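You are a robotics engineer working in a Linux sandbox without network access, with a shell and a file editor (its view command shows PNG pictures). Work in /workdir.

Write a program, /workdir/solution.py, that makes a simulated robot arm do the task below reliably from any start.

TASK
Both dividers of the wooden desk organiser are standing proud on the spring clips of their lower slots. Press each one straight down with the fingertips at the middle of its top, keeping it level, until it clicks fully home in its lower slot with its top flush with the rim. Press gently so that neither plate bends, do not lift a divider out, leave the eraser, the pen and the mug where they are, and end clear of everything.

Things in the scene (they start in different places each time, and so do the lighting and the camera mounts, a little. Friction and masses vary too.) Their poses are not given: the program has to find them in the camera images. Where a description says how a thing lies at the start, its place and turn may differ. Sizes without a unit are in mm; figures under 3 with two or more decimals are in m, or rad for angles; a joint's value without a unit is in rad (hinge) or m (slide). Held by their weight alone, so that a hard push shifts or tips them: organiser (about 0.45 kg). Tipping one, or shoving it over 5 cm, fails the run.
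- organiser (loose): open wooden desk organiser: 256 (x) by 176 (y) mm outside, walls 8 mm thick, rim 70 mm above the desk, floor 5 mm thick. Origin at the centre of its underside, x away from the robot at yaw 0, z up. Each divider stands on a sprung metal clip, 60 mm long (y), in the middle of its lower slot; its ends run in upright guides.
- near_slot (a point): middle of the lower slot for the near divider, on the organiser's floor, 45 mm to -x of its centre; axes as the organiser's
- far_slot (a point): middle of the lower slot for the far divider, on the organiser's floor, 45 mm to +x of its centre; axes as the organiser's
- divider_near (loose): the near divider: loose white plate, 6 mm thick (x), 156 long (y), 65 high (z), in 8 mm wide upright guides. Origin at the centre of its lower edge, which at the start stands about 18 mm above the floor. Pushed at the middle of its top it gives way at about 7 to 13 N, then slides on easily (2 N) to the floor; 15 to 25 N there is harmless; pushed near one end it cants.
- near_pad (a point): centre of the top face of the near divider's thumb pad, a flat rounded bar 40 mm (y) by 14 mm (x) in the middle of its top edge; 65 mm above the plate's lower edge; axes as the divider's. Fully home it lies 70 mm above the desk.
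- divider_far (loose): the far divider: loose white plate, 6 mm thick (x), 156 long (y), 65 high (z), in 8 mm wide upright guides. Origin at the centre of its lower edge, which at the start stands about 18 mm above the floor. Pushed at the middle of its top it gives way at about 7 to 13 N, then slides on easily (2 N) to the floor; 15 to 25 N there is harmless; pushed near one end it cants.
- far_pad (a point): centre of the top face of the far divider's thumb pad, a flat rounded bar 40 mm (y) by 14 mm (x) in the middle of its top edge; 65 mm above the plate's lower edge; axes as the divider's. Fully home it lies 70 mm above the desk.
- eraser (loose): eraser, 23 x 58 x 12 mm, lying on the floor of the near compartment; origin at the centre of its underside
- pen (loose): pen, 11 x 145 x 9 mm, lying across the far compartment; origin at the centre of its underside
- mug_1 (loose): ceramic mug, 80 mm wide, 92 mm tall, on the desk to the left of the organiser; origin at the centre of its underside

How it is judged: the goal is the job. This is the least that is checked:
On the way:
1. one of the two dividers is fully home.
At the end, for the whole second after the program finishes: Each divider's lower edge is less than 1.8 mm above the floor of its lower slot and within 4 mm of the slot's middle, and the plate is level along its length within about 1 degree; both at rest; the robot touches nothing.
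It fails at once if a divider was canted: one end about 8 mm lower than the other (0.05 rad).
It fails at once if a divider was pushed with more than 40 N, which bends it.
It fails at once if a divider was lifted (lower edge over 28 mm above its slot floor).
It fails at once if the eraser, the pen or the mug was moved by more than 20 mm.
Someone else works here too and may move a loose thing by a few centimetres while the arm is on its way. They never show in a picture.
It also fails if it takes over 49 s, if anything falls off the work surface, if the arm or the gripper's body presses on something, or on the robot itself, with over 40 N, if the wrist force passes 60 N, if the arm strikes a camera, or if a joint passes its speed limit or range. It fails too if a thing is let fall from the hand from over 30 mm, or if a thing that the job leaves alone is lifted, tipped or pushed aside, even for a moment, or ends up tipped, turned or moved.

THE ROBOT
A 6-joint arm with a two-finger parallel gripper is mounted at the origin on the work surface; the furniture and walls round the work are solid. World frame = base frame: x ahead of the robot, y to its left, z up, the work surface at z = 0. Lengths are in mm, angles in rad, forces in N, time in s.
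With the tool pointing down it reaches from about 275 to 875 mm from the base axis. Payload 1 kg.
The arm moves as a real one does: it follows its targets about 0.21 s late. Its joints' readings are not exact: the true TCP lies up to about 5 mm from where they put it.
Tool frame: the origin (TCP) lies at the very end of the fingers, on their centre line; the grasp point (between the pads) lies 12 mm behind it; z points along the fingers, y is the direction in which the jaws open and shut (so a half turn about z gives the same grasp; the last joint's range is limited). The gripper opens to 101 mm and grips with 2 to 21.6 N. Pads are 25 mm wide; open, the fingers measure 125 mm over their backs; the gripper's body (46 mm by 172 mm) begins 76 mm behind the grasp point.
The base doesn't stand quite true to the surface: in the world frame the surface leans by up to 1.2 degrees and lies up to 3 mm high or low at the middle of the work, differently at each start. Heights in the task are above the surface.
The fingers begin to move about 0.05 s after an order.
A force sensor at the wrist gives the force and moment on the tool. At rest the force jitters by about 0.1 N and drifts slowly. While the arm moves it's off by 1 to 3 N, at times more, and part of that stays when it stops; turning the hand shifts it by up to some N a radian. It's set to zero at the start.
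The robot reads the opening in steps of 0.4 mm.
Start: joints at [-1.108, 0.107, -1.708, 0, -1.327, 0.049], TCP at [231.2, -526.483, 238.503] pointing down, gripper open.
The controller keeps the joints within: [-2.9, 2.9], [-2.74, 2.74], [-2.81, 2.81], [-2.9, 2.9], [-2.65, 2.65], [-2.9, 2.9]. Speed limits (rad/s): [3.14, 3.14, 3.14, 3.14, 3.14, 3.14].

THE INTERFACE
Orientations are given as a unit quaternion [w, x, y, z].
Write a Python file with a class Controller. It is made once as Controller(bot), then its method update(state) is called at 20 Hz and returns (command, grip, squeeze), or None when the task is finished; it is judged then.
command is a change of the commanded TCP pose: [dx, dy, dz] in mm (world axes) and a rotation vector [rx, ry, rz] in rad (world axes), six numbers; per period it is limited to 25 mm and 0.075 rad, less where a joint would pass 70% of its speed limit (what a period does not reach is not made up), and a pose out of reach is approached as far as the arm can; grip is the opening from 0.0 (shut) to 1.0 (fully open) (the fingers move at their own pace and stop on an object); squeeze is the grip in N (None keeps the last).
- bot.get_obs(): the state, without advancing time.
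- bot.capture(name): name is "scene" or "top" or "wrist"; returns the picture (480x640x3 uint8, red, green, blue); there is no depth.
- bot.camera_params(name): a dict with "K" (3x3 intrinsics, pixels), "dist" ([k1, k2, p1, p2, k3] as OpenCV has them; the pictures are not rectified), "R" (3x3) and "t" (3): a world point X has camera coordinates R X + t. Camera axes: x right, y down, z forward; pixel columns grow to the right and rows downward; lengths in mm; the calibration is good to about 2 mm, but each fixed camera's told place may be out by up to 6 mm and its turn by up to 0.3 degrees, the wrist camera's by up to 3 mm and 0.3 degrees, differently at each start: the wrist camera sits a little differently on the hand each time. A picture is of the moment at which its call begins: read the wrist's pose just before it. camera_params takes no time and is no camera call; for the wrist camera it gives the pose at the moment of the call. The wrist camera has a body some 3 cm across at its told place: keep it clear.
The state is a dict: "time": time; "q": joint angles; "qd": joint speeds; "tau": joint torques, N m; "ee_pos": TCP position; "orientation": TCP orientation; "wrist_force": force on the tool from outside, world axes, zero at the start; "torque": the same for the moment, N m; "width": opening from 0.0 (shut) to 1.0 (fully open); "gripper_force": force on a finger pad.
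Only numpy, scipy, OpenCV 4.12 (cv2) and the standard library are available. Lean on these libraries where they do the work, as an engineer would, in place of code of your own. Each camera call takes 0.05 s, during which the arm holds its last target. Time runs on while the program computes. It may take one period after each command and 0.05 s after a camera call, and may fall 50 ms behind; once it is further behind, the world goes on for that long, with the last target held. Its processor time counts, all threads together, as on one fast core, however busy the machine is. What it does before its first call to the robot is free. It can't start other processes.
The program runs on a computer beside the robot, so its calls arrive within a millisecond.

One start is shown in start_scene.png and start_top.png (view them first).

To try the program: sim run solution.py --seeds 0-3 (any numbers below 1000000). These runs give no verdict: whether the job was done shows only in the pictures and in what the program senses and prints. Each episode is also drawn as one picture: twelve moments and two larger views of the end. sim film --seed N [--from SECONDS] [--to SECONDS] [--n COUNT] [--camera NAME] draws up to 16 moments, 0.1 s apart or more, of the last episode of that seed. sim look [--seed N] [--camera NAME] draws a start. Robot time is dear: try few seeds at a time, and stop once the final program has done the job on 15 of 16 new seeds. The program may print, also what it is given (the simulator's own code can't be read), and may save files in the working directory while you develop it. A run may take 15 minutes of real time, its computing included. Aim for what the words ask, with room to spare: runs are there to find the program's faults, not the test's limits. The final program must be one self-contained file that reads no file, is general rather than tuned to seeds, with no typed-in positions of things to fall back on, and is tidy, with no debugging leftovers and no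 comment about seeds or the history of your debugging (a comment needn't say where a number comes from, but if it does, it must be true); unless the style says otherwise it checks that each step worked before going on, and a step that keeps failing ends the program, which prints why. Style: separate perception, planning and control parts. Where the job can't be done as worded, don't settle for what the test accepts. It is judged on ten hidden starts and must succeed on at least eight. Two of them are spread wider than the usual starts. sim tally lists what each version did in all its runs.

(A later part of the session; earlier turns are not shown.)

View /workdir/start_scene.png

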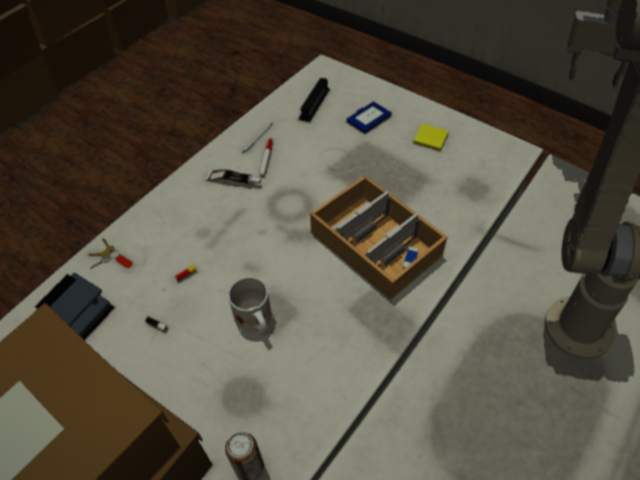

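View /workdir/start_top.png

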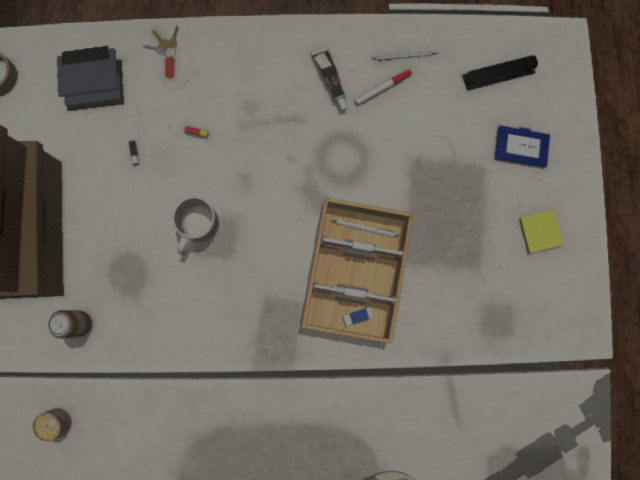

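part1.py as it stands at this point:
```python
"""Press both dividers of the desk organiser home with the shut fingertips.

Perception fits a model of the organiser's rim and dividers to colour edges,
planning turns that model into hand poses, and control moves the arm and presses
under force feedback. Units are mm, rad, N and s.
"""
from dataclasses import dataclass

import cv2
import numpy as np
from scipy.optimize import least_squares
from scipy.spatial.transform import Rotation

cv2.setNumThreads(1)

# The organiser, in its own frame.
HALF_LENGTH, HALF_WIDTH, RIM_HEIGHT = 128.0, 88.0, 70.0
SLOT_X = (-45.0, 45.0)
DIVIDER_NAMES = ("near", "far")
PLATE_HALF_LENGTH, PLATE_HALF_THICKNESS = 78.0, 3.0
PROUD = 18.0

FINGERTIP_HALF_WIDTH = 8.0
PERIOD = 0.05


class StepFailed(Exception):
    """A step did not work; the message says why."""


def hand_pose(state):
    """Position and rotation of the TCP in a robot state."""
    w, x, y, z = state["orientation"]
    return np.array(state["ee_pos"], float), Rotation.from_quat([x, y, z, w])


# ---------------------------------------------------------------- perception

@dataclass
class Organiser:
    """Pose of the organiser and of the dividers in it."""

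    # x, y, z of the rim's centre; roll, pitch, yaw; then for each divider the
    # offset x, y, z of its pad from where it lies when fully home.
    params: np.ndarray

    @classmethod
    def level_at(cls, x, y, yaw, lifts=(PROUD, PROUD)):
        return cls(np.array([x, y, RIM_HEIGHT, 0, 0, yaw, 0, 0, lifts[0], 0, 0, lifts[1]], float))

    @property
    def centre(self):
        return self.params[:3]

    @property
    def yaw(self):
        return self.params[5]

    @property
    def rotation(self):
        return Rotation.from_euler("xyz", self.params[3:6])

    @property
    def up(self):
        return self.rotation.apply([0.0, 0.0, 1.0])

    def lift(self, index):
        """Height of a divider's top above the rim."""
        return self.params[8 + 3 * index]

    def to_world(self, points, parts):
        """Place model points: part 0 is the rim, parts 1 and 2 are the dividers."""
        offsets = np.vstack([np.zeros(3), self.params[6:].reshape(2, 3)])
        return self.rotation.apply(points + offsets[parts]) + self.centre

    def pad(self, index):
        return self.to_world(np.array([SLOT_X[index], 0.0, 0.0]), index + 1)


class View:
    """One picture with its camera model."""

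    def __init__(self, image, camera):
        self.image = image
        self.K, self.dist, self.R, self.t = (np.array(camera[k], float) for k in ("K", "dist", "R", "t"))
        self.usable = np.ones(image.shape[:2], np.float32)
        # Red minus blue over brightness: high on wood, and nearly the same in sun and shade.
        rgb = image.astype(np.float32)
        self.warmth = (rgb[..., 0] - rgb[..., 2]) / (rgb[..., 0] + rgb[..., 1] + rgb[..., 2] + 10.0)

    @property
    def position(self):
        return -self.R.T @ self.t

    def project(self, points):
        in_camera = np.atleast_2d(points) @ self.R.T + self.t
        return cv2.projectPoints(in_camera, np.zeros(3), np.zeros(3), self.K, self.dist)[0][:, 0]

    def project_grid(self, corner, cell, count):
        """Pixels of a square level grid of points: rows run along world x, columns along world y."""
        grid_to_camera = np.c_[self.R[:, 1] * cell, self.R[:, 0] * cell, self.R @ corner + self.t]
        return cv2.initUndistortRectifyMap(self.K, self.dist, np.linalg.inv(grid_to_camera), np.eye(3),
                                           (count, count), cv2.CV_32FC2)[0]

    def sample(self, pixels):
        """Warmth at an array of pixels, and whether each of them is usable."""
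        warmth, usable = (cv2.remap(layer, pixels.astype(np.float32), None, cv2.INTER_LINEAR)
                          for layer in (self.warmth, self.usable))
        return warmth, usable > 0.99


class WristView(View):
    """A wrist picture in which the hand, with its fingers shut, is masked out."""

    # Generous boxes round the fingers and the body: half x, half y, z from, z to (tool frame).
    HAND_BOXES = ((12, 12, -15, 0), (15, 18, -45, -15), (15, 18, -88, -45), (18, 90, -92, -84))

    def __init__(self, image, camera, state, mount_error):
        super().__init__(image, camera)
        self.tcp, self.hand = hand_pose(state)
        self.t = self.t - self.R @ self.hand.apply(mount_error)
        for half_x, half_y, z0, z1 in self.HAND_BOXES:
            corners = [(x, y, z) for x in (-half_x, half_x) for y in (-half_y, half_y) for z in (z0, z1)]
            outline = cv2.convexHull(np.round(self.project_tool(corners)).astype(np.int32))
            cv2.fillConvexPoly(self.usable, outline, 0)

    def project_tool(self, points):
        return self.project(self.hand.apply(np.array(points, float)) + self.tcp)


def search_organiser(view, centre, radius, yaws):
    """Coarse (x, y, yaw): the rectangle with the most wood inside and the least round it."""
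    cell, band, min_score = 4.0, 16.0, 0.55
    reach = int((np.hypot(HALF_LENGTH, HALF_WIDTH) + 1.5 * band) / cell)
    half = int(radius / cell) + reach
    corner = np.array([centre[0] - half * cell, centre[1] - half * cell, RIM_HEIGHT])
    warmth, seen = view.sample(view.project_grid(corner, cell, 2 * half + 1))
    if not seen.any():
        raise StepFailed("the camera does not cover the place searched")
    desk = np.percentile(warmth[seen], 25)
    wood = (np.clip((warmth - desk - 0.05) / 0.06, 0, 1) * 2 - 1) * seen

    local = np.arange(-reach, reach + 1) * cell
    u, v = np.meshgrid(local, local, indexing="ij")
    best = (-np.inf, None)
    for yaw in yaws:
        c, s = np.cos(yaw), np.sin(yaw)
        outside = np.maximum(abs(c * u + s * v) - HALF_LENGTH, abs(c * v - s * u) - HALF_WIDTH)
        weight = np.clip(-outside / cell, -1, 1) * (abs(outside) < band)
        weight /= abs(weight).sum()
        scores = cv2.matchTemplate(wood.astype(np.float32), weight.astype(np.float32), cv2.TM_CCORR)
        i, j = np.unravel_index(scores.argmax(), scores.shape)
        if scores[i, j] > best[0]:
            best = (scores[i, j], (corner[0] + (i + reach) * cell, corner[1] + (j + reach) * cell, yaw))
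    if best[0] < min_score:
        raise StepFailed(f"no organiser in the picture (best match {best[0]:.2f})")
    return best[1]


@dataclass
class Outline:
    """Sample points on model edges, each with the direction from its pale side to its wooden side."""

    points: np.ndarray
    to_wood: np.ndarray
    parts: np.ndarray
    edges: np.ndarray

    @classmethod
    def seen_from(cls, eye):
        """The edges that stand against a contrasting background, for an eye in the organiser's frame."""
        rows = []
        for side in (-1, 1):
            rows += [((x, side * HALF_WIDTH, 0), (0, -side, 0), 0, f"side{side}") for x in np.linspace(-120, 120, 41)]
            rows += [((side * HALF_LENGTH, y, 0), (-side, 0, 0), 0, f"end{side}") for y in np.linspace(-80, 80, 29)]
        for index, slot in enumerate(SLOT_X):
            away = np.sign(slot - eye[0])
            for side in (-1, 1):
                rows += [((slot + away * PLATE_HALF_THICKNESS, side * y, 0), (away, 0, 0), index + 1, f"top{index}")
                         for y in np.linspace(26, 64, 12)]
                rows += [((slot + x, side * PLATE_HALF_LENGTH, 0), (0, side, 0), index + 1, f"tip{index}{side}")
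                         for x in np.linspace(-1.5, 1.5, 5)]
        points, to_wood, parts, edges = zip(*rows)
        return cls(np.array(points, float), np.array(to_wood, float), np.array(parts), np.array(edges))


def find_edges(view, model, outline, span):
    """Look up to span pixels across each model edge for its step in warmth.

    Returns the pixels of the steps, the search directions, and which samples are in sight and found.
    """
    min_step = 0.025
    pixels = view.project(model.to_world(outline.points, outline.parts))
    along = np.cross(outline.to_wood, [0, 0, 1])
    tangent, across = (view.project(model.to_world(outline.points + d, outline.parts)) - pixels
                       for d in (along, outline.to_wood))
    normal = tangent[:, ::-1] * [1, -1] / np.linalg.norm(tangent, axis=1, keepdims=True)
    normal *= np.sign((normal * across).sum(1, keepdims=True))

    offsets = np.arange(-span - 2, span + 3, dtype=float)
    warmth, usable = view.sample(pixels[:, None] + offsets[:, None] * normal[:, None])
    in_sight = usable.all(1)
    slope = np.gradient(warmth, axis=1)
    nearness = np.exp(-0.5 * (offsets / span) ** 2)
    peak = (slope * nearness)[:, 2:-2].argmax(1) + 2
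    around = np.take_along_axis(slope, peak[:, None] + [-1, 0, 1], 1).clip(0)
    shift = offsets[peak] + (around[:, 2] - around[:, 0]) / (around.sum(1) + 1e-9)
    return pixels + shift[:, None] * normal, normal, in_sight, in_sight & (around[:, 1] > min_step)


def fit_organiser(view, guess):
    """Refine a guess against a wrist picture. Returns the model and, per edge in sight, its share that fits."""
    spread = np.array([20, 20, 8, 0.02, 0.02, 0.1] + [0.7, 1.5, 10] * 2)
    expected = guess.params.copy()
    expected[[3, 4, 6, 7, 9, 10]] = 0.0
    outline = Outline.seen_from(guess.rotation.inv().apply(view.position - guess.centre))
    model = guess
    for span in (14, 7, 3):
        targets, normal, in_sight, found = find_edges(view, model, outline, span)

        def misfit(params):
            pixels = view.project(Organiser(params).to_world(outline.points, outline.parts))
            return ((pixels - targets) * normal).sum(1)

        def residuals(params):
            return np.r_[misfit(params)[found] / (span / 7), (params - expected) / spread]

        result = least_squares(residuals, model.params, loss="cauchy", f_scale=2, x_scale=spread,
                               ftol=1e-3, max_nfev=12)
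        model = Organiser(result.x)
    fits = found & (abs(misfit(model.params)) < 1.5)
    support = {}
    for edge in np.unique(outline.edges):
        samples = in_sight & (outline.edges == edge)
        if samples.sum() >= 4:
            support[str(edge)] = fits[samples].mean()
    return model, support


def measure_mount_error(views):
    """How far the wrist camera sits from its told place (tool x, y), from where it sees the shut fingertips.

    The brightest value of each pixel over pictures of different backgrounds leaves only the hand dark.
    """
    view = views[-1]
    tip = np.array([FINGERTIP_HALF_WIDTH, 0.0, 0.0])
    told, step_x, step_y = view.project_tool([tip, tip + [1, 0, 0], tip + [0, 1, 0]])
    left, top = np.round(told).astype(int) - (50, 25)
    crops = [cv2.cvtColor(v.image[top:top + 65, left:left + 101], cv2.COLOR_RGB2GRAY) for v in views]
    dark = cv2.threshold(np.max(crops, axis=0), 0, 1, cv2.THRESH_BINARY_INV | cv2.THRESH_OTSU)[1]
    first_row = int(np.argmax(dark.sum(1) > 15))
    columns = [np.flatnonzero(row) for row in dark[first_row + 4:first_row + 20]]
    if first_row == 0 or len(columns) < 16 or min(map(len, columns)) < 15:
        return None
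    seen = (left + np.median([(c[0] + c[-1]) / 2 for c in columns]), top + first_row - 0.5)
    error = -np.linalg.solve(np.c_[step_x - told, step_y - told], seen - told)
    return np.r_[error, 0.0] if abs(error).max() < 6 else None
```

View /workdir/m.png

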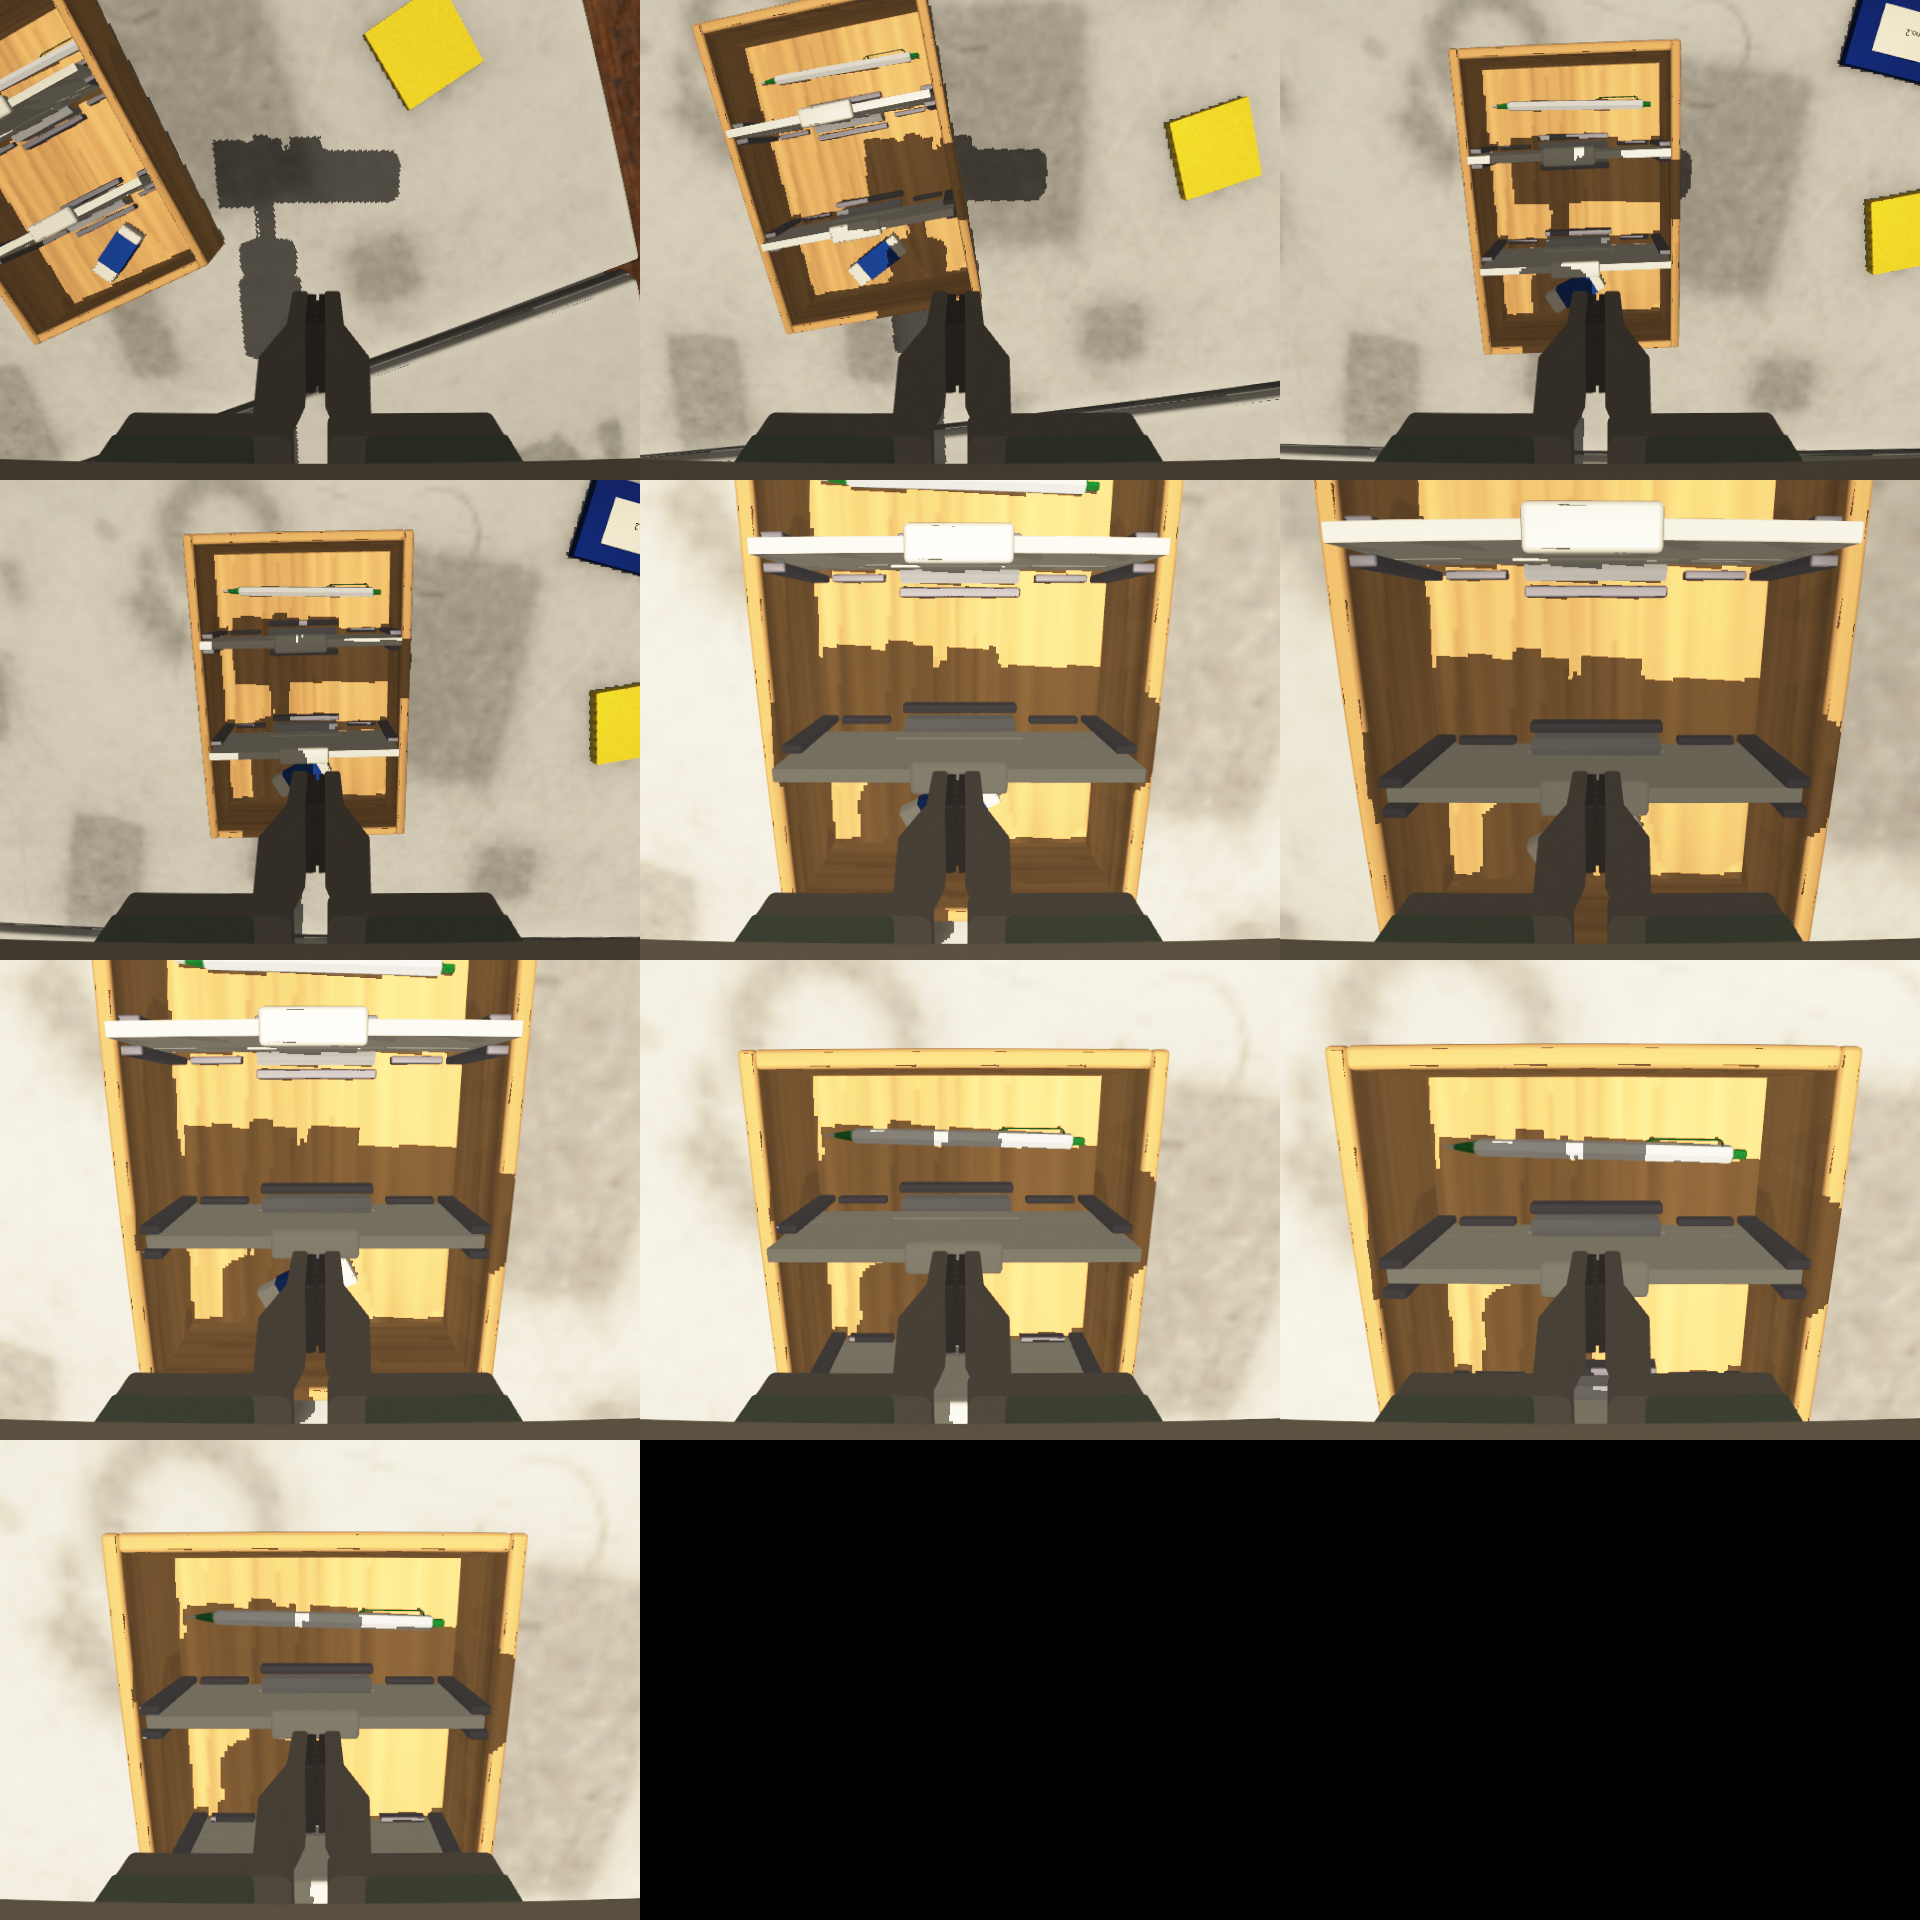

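```bash
cd /workdir; python3 - <<'E'
s=open('part1.py').read()
s=s[:s.index("def measure_mount_error")]
s=s.replace('''PROUD = 18.0

FINGERTIP_HALF_WIDTH = 8.0
PERIOD = 0.05
''','''PLATE_TOP = -2.0  # the plate's upper edge, relative to the top of its thumb pad
PROUD = 18.0

# The robot.
FINGERTIP_HALF_X, FINGERTIP_HALF_Y = 8.0, 9.0  # the two shut fingertips together
REACH_CENTRE, REACH_RADIUS = (575.0, 0.0), 450.0  # the part of the desk that is searched
PERIOD = 0.05
''')
s=s.replace('''                rows += [((slot + away * PLATE_HALF_THICKNESS, side * y, 0), (away, 0, 0), index + 1, f"top{index}")
                         for y in np.linspace(26, 64, 12)]
                rows += [((slot + x, side * PLATE_HALF_LENGTH, 0), (0, side, 0), index + 1, f"tip{index}{side}")
                         for x in np.linspace(-1.5, 1.5, 5)]
''','''                rows += [((slot + away * PLATE_HALF_THICKNESS, side * y, PLATE_TOP), (away, 0, 0),
                          index + 1, f"top{index}") for y in np.linspace(26, 64, 12)]
                rows += [((slot + x, side * PLATE_HALF_LENGTH, PLATE_TOP), (0, side, 0),
                          index + 1, f"tip{index}{side}") for x in np.linspace(-1.5, 1.5, 5)]
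''')
s=s.replace("def fit_organiser(view, guess):\n    \"\"\"Refine a guess against a wrist picture. Returns the model and, per edge in sight, its share that fits.\"\"\"",
"def fit_organiser(view, guess, dividers):\n    \"\"\"Refine a guess against a wrist picture, in which the rim's sides and the given dividers must be found.\"\"\"")
a=s.index("    support = {}\n")
s=s[:a]+'''    needed = ["side-1", "side1"] + [e for i in dividers for e in (f"top{i}", f"tip{i}-1", f"tip{i}1")]
    for edge in needed:
        samples = in_sight & (outline.edges == edge)
        if samples.sum() < 3 or fits[samples].mean() < 0.4:
            raise StepFailed(f"the organiser is not where it was expected (edge {edge} not found)")
    return model


def measure_mount_error(views):
    """How far the wrist camera sits from its told place (tool axes), from where it sees the shut fingertips.

    The brightest value of each pixel over several backgrounds leaves only the hand dark.
    """
    band, length, span, min_contrast = 4, 14, 16, 0.15
    tip = np.array([FINGERTIP_HALF_X, 0.0, 0.0])
    told, step_x, step_y = views[0].project_tool([tip, tip + [1, 0, 0], tip + [0, 1, 0]])
    half_width = FINGERTIP_HALF_Y * np.linalg.norm(step_y - told)
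    reach = int(half_width) + band
    rows, columns = np.mgrid[-band:length, -reach:reach + 1]
    outside = np.maximum(-rows, abs(columns) - half_width)
    weight = np.clip(outside, -1, 1) * (abs(outside) < band)
    weight -= weight.mean(where=weight != 0) * (weight != 0)
    weight /= abs(weight).sum()

    brightest = np.max([cv2.cvtColor(v.image, cv2.COLOR_RGB2GRAY) for v in views], axis=0)
    u, v = np.round(told).astype(int)
    crop = brightest[v - band - span:v + length + span, u - reach - span:u + reach + 1 + span]
    scores = cv2.matchTemplate(np.log(crop.astype(np.float32) + 5), weight.astype(np.float32), cv2.TM_CCORR)
    _, contrast, _, peak = cv2.minMaxLoc(scores)
    if contrast < min_contrast:
        raise StepFailed("the fingertips do not stand out in the wrist pictures")
    shift = np.array([u, v]) + peak - span - told
    return np.r_[-np.linalg.solve(np.c_[step_x - told, step_y - told], shift), 0.0]


class Eyes:
    """The robot's cameras."""

    def __init__(self, bot):
        self.bot = bot
        self.mount_error = np.zeros(3)

    def wrist_view(self):
        state, camera = self.bot.get_obs(), self.bot.camera_params("wrist")
        return WristView(self.bot.capture("wrist"), camera, state, self.mount_error)

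    def calibrate(self, views):
        self.mount_error = self.mount_error + measure_mount_error(views)

    def find_from_above(self):
        """Rough pose of the organiser, wherever it is on the desk."""
        view = View(self.bot.capture("top"), self.bot.camera_params("top"))
        yaws = np.radians(np.arange(-88, 90, 4))
        return Organiser.level_at(*search_organiser(view, REACH_CENTRE, REACH_RADIUS, yaws))

    def find_from_wrist(self, last):
        """Rough pose of the organiser, which may have been moved since it was last seen."""
        yaws = last.yaw + np.radians(np.arange(-30, 31, 2))
        return Organiser.level_at(*search_organiser(self.wrist_view(), last.centre, 100.0, yaws))

    def survey(self, rough):
        """Exact pose of the organiser and of both dividers, whatever their height."""
        halfway = rough.with_lift(0, PROUD / 2).with_lift(1, PROUD / 2)
        return fit_organiser(self.wrist_view(), halfway, (0, 1))

    def confirm(self, model, index):
        """Refresh the model from close above a divider, which must still be where the model has it."""
        fresh = fit_organiser(self.wrist_view(), model, (index,))
        moved = np.linalg.norm(fresh.pad(index) - model.pad(index))
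        if moved > 5.0:
            raise StepFailed(f"the {DIVIDER_NAMES[index]} divider is {moved:.0f} mm from where it was expected")
        return fresh


# ------------------------------------------------------------------ planning

SURVEY_HEIGHT = 200.0  # fingertips above the rim when the wrist camera takes in the whole organiser
TRAVEL_HEIGHT = PROUD + 25.0  # fingertips above the rim between the dividers
FINAL_GAP = 7.0  # fingertips above the pad where the guarded approach begins
HOME_TOLERANCE = 1.5
SURVEY_HOME_TOLERANCE = 3.0


def pose_above(model, point, height):
    """Hand pose square to the organiser, with the jaw line along the dividers and the camera on the far side."""
    return point + height * model.up, model.rotation * Rotation.from_euler("x", np.pi)


def survey_pose(model):
    return pose_above(model, model.centre, SURVEY_HEIGHT)


def travel_pose(model, index):
    return pose_above(model, model.pad(index), TRAVEL_HEIGHT - model.lift(index))


def approach_pose(model, index):
    return pose_above(model, model.pad(index), FINAL_GAP)


def miss_distance(model, index, tcp):
    """Distance of the fingertips from the middle of a pad, in the plane of the rim."""
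    return np.linalg.norm(np.cross(tcp - model.pad(index), model.up))


def proud_dividers(model):
    return [i for i in range(len(SLOT_X)) if model.lift(i) > SURVEY_HOME_TOLERANCE]


# ------------------------------------------------------------------- control

class Arm:
    """Motions, as generators that yield one command for each period."""

    SPEED, TURN_SPEED = 260.0, 0.7
    BUMP_FORCE = 10.0
    TOUCH_SPEED, TOUCH_FORCE = 6.0, 1.5
    PRESS_SPEED, SEAT_FORCE, MAX_FORCE = 8.0, 15.0, 24.0
    RELEASE_SPEED = 10.0
    PRESS_GAIN, SIDE_GAIN = 1.0, 0.8  # mm/s for each newton

    def __init__(self, state):
        self.state = state
        self.target, self.target_rotation = hand_pose(state)
        self.tare = np.array(state["wrist_force"], float)

    @property
    def position(self):
        return np.array(self.state["ee_pos"], float)

    @property
    def force(self):
        return np.array(self.state["wrist_force"], float) - self.tare

    def command(self, position, rotation):
        change = np.r_[position - self.target, (rotation * self.target_rotation.inv()).as_rotvec()]
        self.target, self.target_rotation = position, rotation
        return change

    def move_to(self, position, rotation, guarded=True, each_period=None):
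        """Move smoothly along a straight line in free space and come to rest."""
        start, start_rotation = self.target, self.target_rotation
        turn = (rotation * start_rotation.inv()).as_rotvec()
        distance = np.linalg.norm(position - start)
        duration = max(distance / self.SPEED, np.linalg.norm(turn) / self.TURN_SPEED, 0.1 * distance ** 0.5, 0.3)
        count = int(np.ceil(duration / PERIOD))
        for step in range(1, count + 1):
            share = 0.5 - 0.5 * np.cos(np.pi * step / count)
            yield self.command(start + share * (position - start), Rotation.from_rotvec(share * turn) * start_rotation)
            if guarded and np.linalg.norm(self.force) > self.BUMP_FORCE:
                raise StepFailed("the hand met something on its way")
            if each_period:
                each_period(step)
        yield from self.settle()

    def settle(self):
        """Wait until the arm is still, then take its pose as the target and its force as zero."""
        positions, forces = [], []
        while len(positions) < 30:
            yield np.zeros(6)
            positions.append(self.position)
            forces.append(self.force)
            if len(positions) >= 7 and np.linalg.norm(positions[-1] - positions[-4]) < 0.2:
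                break
        self.target, self.target_rotation = hand_pose(self.state)
        self.tare = self.tare + np.mean(forces[-3:], axis=0)

    def advance(self, up, speed):
        """One period of motion against up, yielding to side forces so that nothing is dragged."""
        side = self.force - (self.force @ up) * up
        side *= max(0.0, 1.0 - 0.5 / (np.linalg.norm(side) + 1e-9))
        return self.command(self.target + (self.SIDE_GAIN * side - speed * up) * PERIOD, self.target_rotation)

    def touch(self, up, max_depth):
        """Go down slowly until the fingertips rest lightly on something."""
        start, touching = self.position, 0
        while touching < 2:
            if (start - self.target) @ up > max_depth:
                raise StepFailed("the fingertips found no pad")
            yield self.command(self.target - self.TOUCH_SPEED * PERIOD * up, self.target_rotation)
            touching = touching + 1 if self.force @ up > self.TOUCH_FORCE else 0

    def press(self, up, travel):
        """From a light touch, press through the clip until the plate stands firm after about this travel."""
        start, firm = self.position, 0
        for _ in range(int(7.0 / PERIOD)):
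            depth, load = (start - self.position) @ up, self.force @ up
            down = depth > travel - 3.0
            if depth > travel + 5.0:
                raise StepFailed("the fingertips slipped off the pad")
            if load > self.MAX_FORCE - 2.0 and not down:
                raise StepFailed(f"the divider sticks after {depth:.0f} mm under {load:.0f} N")
            firm = firm + 1 if down and load > self.SEAT_FORCE - 2.0 else 0
            if firm >= 6:
                return
            wanted = self.SEAT_FORCE if down else self.MAX_FORCE
            yield self.advance(up, np.clip(self.PRESS_GAIN * (wanted - load), -self.PRESS_SPEED, self.PRESS_SPEED))
        raise StepFailed("the divider did not come to a firm stop")

    def release(self, up):
        """Take the load off slowly, so that the arm does not spring sideways."""
        for _ in range(int(2.0 / PERIOD)):
            if self.force @ up < self.TOUCH_FORCE:
                return
            yield self.advance(up, -self.RELEASE_SPEED)

    def withdraw(self, up, level):
        """Unload and rise straight up until the fingertips are no lower than a point."""
        yield from self.release(up)
        rise = max(0.0, (level - self.target) @ up)
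        yield from self.move_to(self.target + rise * up, self.target_rotation, guarded=False)


class Controller:
    """The job: find the organiser, press each proud divider, and look again until both are home."""

    SQUEEZE = 10.0
    MAX_FAILURES = 4
    LAST_PRESS_TIME = 36.0  # a press begun later would not be over in time

    def __init__(self, bot):
        self.arm = Arm(bot.get_obs())
        self.eyes = Eyes(bot)
        self.start_pose = hand_pose(self.arm.state)
        self.model = None
        self.job = self.run()

    def update(self, state):
        self.arm.state = state
        command = next(self.job, None)
        return None if command is None else (command, 0.0, self.SQUEEZE)

    def run(self):
        failures = 0
        while failures < self.MAX_FAILURES:
            try:
                if self.model is None:
                    yield from self.reach_organiser()
                yield from self.survey()
                proud = proud_dividers(self.model)
                if not proud:
                    print("Done: both dividers are home.")
                    return
                for index in proud:
                    if self.arm.state["time"] > self.LAST_PRESS_TIME:
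                        print(f"Giving up: no time is left for the {DIVIDER_NAMES[index]} divider.")
                        return
                    yield from self.press_divider(index)
            except StepFailed as failure:
                failures += 1
                print(f"Step failed at {self.arm.state['time']:.1f} s: {failure}.")
                if self.model is not None:
                    yield from self.back_off()
        print("Giving up: too many steps failed.")

    def reach_organiser(self):
        """Find the organiser with the top camera and go there, calibrating the wrist camera on the way."""
        if np.linalg.norm(self.arm.position - self.start_pose[0]) > 20.0:
            yield from self.arm.move_to(*self.start_pose)
        self.model = self.eyes.find_from_above()
        views = []

        def collect(step):
            if step % 6 == 0 and self.arm.state["width"] < 0.01:
                views.append(self.eyes.wrist_view())

        yield from self.arm.move_to(*survey_pose(self.model), each_period=collect)
        self.eyes.calibrate(views + [self.eyes.wrist_view()])

    def survey(self):
        """Measure the whole organiser from above its middle, following it if it has been moved."""
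        for _ in range(3):
            position, rotation = survey_pose(self.model)
            if np.linalg.norm(position - self.arm.position) > 15.0:
                yield from self.arm.move_to(position, rotation)
            last, self.model = self.model, None
            self.model = self.eyes.find_from_wrist(last)
            if np.linalg.norm((self.model.centre - last.centre)[:2]) < 15.0:
                break
        self.model = self.eyes.survey(self.model)

    def press_divider(self, index):
        for pose in (travel_pose, approach_pose):
            yield from self.arm.move_to(*pose(self.model, index))
            self.model = self.eyes.confirm(self.model, index)
        up = self.model.up
        yield from self.arm.touch(up, FINAL_GAP + 8.0)
        travel = self.model.lift(index)
        miss = miss_distance(self.eyes.confirm(self.model, index), index, self.arm.position)
        if miss > 4.5:
            raise StepFailed(f"the fingertips touched {miss:.0f} mm from the middle of the pad")
        yield from self.arm.press(up, travel)
        yield from self.back_off()
        self.model = self.eyes.confirm(self.model.with_lift(index, 0.0), index)
        lift = self.model.lift(index)
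        if lift > HOME_TOLERANCE:
            raise StepFailed(f"the {DIVIDER_NAMES[index]} divider still stands {lift:.1f} mm proud")
        print(f"The {DIVIDER_NAMES[index]} divider is home, {lift:+.1f} mm from flush.")

    def back_off(self):
        yield from self.arm.withdraw(self.model.up, self.model.centre + TRAVEL_HEIGHT * self.model.up)
'''
s=s.replace('''    def level_at(cls, x, y, yaw, lifts=(PROUD, PROUD)):
        return cls(np.array([x, y, RIM_HEIGHT, 0, 0, yaw, 0, 0, lifts[0], 0, 0, lifts[1]], float))''','''    def level_at(cls, x, y, yaw):
        return cls(np.array([x, y, RIM_HEIGHT, 0, 0, yaw, 0, 0, PROUD, 0, 0, PROUD], float))''')
s=s.replace('''        return self.params[8 + 3 * index]
''','''        return self.params[8 + 3 * index]

    def with_lift(self, index, lift):
        params = self.params.copy()
        params[8 + 3 * index] = lift
        return Organiser(params)
''')
open('solution.py','w').write(s)
E
cat > t2.py <<'E'
import pickle,glob,time,sys
exec(open('solution.py').read())
np.set_printoptions(precision=2,suppress=True,linewidth=220)
for f in sorted(glob.glob('data/[ep]_*.pkl')):
    log,tr=pickle.load(open(f,'rb'))
    vs=[WristView(l['im'],l['c'],l['o'],np.zeros(3)) for l in log if l['n']=='wrist' and l['o']['width']<.01]
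    for sub in (vs[:4],vs,vs[:1],vs[-1:]):
        try: print(f,measure_mount_error(sub))
        except StepFailed as e: print(e)
E
python3 t2.py
cat > dev_tail.py <<'E'


import pickle, os
np.set_printoptions(precision=2,suppress=True,linewidth=200)
class Spy:
    def __init__(s,bot): s.bot=bot; s.log=[]
    def get_obs(s): return s.bot.get_obs()
    def camera_params(s,n): return s.bot.camera_params(n)
    def capture(s,n):
        o,c=s.bot.get_obs(),s.bot.camera_params(n); im=s.bot.capture(n); s.log.append(dict(n=n,o=o,c=c,im=im)); return im
_fit=fit_organiser
FITS=[]
def fit_organiser(view,guess,d):
    m=_fit(view,guess,d); p=m.params.copy(); p[3:6]*=57.3
    FITS.append((len(SPY[0].log)-1,m.params,d))
    print('fit',d,p, 'miss',(m.rotation.inv().apply(view.tcp-m.pad(d[0])) if len(d)==1 else ''))
    return m
_C=Controller; SPY=[]
class Controller(_C):
    def __init__(s,bot):
        s.spy=Spy(bot); SPY[:]=[s.spy]; FITS.clear(); super().__init__(s.spy); s.tr=[]; s.first=None
    def update(s,st):
        s.tr.append((st,s.arm.target.copy(),s.arm.tare.copy()))
        r=super().update(st)
        if s.first is None and s.model is not None: s.first=s.model.params.copy(); print('top',s.first[[0,1]],s.first[5]*57.3)
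        if r is None:
            F=np.array([a['wrist_force']-t for a,_,t in s.tr if a['ee_pos'][2]<100] or [np.zeros(3)])
            print('mount',s.eyes.mount_error,'Fz',F[:,2].max().round(1),'Fside',np.hypot(F[:,0],F[:,1]).max().round(1))
            pickle.dump((s.spy.log,s.tr,FITS,s.eyes.mount_error),open(f'data/r_{s.first[0]:.0f}_{s.first[1]:.0f}.pkl','wb'))
        return r
E
```

```text
data/e_471_210.pkl [-0.59  1.67  0.  ]
data/e_471_210.pkl [-0.59  1.67  0.  ]
data/e_471_210.pkl [-2.12  4.18  0.  ]
data/e_471_210.pkl [-0.58  1.68  0.  ]
data/e_627_4.pkl [-0.2  -1.21  0.  ]
data/e_627_4.pkl [-0.2  -1.21  0.  ]
data/e_627_4.pkl [-0.2  -0.85  0.  ]
data/e_627_4.pkl [ 0.18 -1.22  0.  ]
data/p_572_-4.pkl [-1.73 -0.86  0.  ]
data/p_572_-4.pkl [-1.73 -0.86  0.  ]
data/p_572_-4.pkl [-1.73 -0.86  0.  ]
data/p_572_-4.pkl [-1.73 -0.86  0.  ]
```

```bash
cd /workdir; cat solution.py dev_tail.py > dev.py; sim run dev.py --seeds 4-7
```

```text
seed 4: ran (26.4 s)
  peaks (forces smoothed over 0.04 s; joint_speed as a share of its limit): {'wrist_N': 15.28, 'joint_speed': 0.22}
  printed:
    top [551. -60.] -16.001178582284012
    fit (0, 1) [557.04 -59.95  71.61   0.     0.31 -16.86   0.02   0.1   17.24  -1.78   0.18  17.5 ] miss 
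    fit (0,) [557.02 -60.82  71.75  -0.08   0.35 -16.94   0.02   0.01  17.78  -0.02   0.02  17.63] miss [-0.13  1.   25.15]
    fit (0,) [557.03 -60.94  71.88  -0.07   0.36 -16.94   0.01  -0.    17.53  -0.01   0.03  17.49] miss [-0.02  0.22  7.23]
    fit (0,) [557.43 -61.04  71.89  -0.12   0.36 -16.94   0.48   0.04  17.43  -0.48   0.03  17.47] miss [-0.01  0.1   4.77]
    fit (0,) [557.   -60.83  71.78  -0.07   0.35 -16.96   0.02   0.04  -0.    -0.02   0.04  17.59] miss [-3.39 -0.21 42.77]
    The near divider is home, -0.0 mm from flush.
    fit (1,) [557.04 -60.47  71.81  -0.16   0.4  -16.92   0.     0.    -0.     0.07  -0.02  17.64] miss [-0.11 -0.41 25.55]
    fit (1,) [557.02 -60.67  71.9   -0.08   0.4  -16.91   0.    -0.    -0.     0.08   0.04  17.54] miss [0.22 0.16 7.17]
    fit (1,) [557.01 -60.66  71.94  -0.09   0.42 -16.91   0.    -0.    -0.     0.93   0.06  17.39] miss [0.15 0.19 4.8 ]
    fit (1,) [557.03 -60.48  71.84  -0.19   0.43 -16.92  -0.     0.    -0.     0.1   -0.07  -0.08] miss [-3.37 -0.24 42.74]
    The far divider is home, -0.1 mm from flush.
    fit (0, 1) [556.92 -59.78  71.66  -0.23   0.35 -16.88   0.15   0.07   0.56  -1.1   -0.06   1.46] miss 
    Done: both dividers are home.
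    mount [-3.65 -0.51  0.  ] Fz 14.7 Fside 4.6
seed 5: ran (26.31 s, 0.06 s of it while the program computed)
  peaks (forces smoothed over 0.04 s; joint_speed as a share of its limit): {'wrist_N': 15.73, 'joint_speed': 0.28}
  printed:
    top [463.  64.] -8.000589291142006
    fit (0, 1) [460.43  64.82  65.95   1.07  -0.23  -8.94  -0.06  -0.07  18.29  -0.13  -0.06  18.29] miss 
    fit (0,) [460.44  63.82  66.31   1.16  -0.11  -9.02   0.1   -0.02  17.93  -0.1   -0.03  17.69] miss [-0.32  1.16 24.7 ]
    fit (0,) [460.38  63.74  66.46   1.17  -0.13  -8.98   0.02  -0.01  17.69  -0.02  -0.05  17.52] miss [0.17 0.14 7.22]
    fit (0,) [460.93  63.71  66.48   1.08  -0.12  -9.     0.53   0.04  17.48  -0.53  -0.03  17.48] miss [0.11 0.03 3.65]
    fit (0,) [460.47  63.88  66.36   1.06  -0.14  -8.99   0.09   0.12   0.21  -0.09  -0.12  17.65] miss [-2.65 -1.06 42.6 ]
    The near divider is home, +0.2 mm from flush.
    fit (1,) [460.42  64.49  66.19   1.21  -0.2   -9.02  -0.    -0.     0.21   0.32   0.03  17.75] miss [-0.31 -0.54 25.53]
    fit (1,) [460.41  64.4   66.3    1.17  -0.19  -8.99  -0.    -0.     0.21   0.25   0.01  17.57] miss [ 0.39 -0.06  7.29]
    fit (1,) [460.39  64.45  66.32   1.12  -0.19  -9.    -0.     0.     0.21   0.89   0.05  17.39] miss [0.42 0.01 3.74]
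    fit (1,) [460.42  64.55  66.2    1.1   -0.2   -9.01  -0.     0.     0.21   0.39   0.66   0.18] miss [-2.13 -1.63 42.56]
    The far divider is home, +0.2 mm from flush.
    fit (0, 1) [460.33  64.76  66.01   1.2   -0.23  -8.94   0.39   0.25   1.59  -1.29   0.76   1.89] miss 
    Done: both dividers are home.
    mount [-4.42 -1.59  0.  ] Fz 15.2 Fside 4.6
seed 6: ran (27.25 s, 0.1 s of it while the program computed)
  peaks (forces smoothed over 0.04 s; joint_speed as a share of its limit): {'wrist_N': 15.18, 'joint_speed': 0.23}
  printed:
    top [475. -48.] -4.000294645571003
    fit (0, 1) [471.89 -43.08  75.     0.34   0.4   -5.18   0.2   -0.04  18.21  -0.16  -0.01  17.43] miss 
    fit (0,) [472.08 -44.19  75.1    0.38   0.58  -5.23  -0.05  -0.01  17.64   0.05  -0.    17.54] miss [ 0.02  1.26 25.23]
    fit (0,) [472.1  -44.29  75.23   0.36   0.57  -5.24  -0.03  -0.02  17.46   0.03  -0.02  17.38] miss [-0.    0.13  7.18]
    fit (0,) [472.52 -44.41  75.26   0.41   0.55  -5.24   0.36   0.03  17.35  -0.36   0.04  17.34] miss [-0.04  0.11  0.29]
    fit (0,) [472.14 -44.21  75.1    0.4    0.56  -5.24   0.     0.06   0.03  -0.    -0.03  17.47] miss [-2.65  0.15 42.77]
    The near divider is home, +0.0 mm from flush.
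    fit (1,) [472.02 -43.74  75.01   0.36   0.5   -5.22   0.     0.     0.03   0.09  -0.01  17.56] miss [ 0.07 -0.53 25.67]
    fit (1,) [472.02 -43.83  75.11   0.34   0.51  -5.24   0.    -0.     0.03   0.17  -0.01  17.39] miss [0.19 0.13 7.25]
    fit (1,) [471.99 -43.9   75.19   0.37   0.54  -5.24  -0.     0.     0.03   1.14   0.02  17.22] miss [0.16 0.14 0.38]
    fit (1,) [471.98 -43.79  75.02   0.41   0.51  -5.23  -0.     0.     0.03   0.2   -0.07  -0.15] miss [-3.05  0.64 42.83]
    The far divider is home, -0.2 mm from flush.
    fit (0, 1) [471.97 -43.02  75.01   0.27   0.46  -5.18   0.21   0.08   0.68  -1.    -0.11   1.1 ] miss 
    Done: both dividers are home.
    mount [-0.97 -1.58  0.  ] Fz 15.1 Fside 4.2
seed 7: ran (28.25 s, 0.15 s of it while the program computed)
  peaks (forces smoothed over 0.04 s; joint_speed as a share of its limit): {'wrist_N': 15.19, 'joint_speed': 0.26}
  printed:
    top [599.  84.] -12.00088393671301
    fit (0, 1) [593.83  85.42  71.52   1.11  -0.42 -11.05  -0.    -0.    17.98  -0.15  -0.07  18.34] miss 
    fit (0,) [594.44  84.46  71.73   1.31  -0.43 -11.12   0.02   0.04  17.81  -0.02   0.01  17.72] miss [-0.71  1.09 25.  ]
    fit (0,) [594.49  84.37  71.87   1.31  -0.45 -11.11  -0.01   0.02  17.7    0.01   0.02  17.55] miss [0.01 0.13 7.11]
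    fit (0,) [594.91  84.35  71.92   1.21  -0.43 -11.13   0.46   0.05  17.47  -0.45  -0.    17.58] miss [-0.03 -0.01  1.75]
    fit (0,) [594.5   84.37  71.72   1.44  -0.42 -11.11   0.06   0.18   0.3   -0.06   0.04  17.76] miss [-3.78 -1.18 42.52]
    The near divider is home, +0.3 mm from flush.
    fit (1,) [594.4   84.72  71.95   1.29  -0.45 -11.11  -0.    -0.     0.3    0.19   0.02  17.71] miss [-0.17 -0.31 25.24]
    fit (1,) [594.43  84.64  72.02   1.25  -0.47 -11.1    0.    -0.     0.3    0.28   0.01  17.67] miss [0.14 0.05 7.1 ]
    fit (1,) [594.45  84.69  72.11   1.16  -0.43 -11.1   -0.    -0.     0.3    0.94   0.04  17.45] miss [ 0.2  -0.06  1.77]
    fit (1,) [592.88  84.46  71.9    1.37  -0.46 -11.24   0.    -0.     0.3    0.33   0.13   0.13] miss [-1.45  0.05 42.55]
    The far divider is home, +0.1 mm from flush.
    fit (0, 1) [592.32  85.11  71.52   1.1   -0.45 -11.18   0.22   0.27   1.18  -0.7    0.12   1.61] miss 
    Done: both dividers are home.
    mount [-1.73  0.23  0.  ] Fz 14.2 Fside 5.1
seed 4 drawn, picture: /workdir/pics/film_8_4.png
seed 5 drawn, picture: /workdir/pics/film_8_5.png
seed 6 drawn, picture: /workdir/pics/film_8_6.png
seed 7 drawn, picture: /workdir/pics/film_8_7.png
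4 run
```

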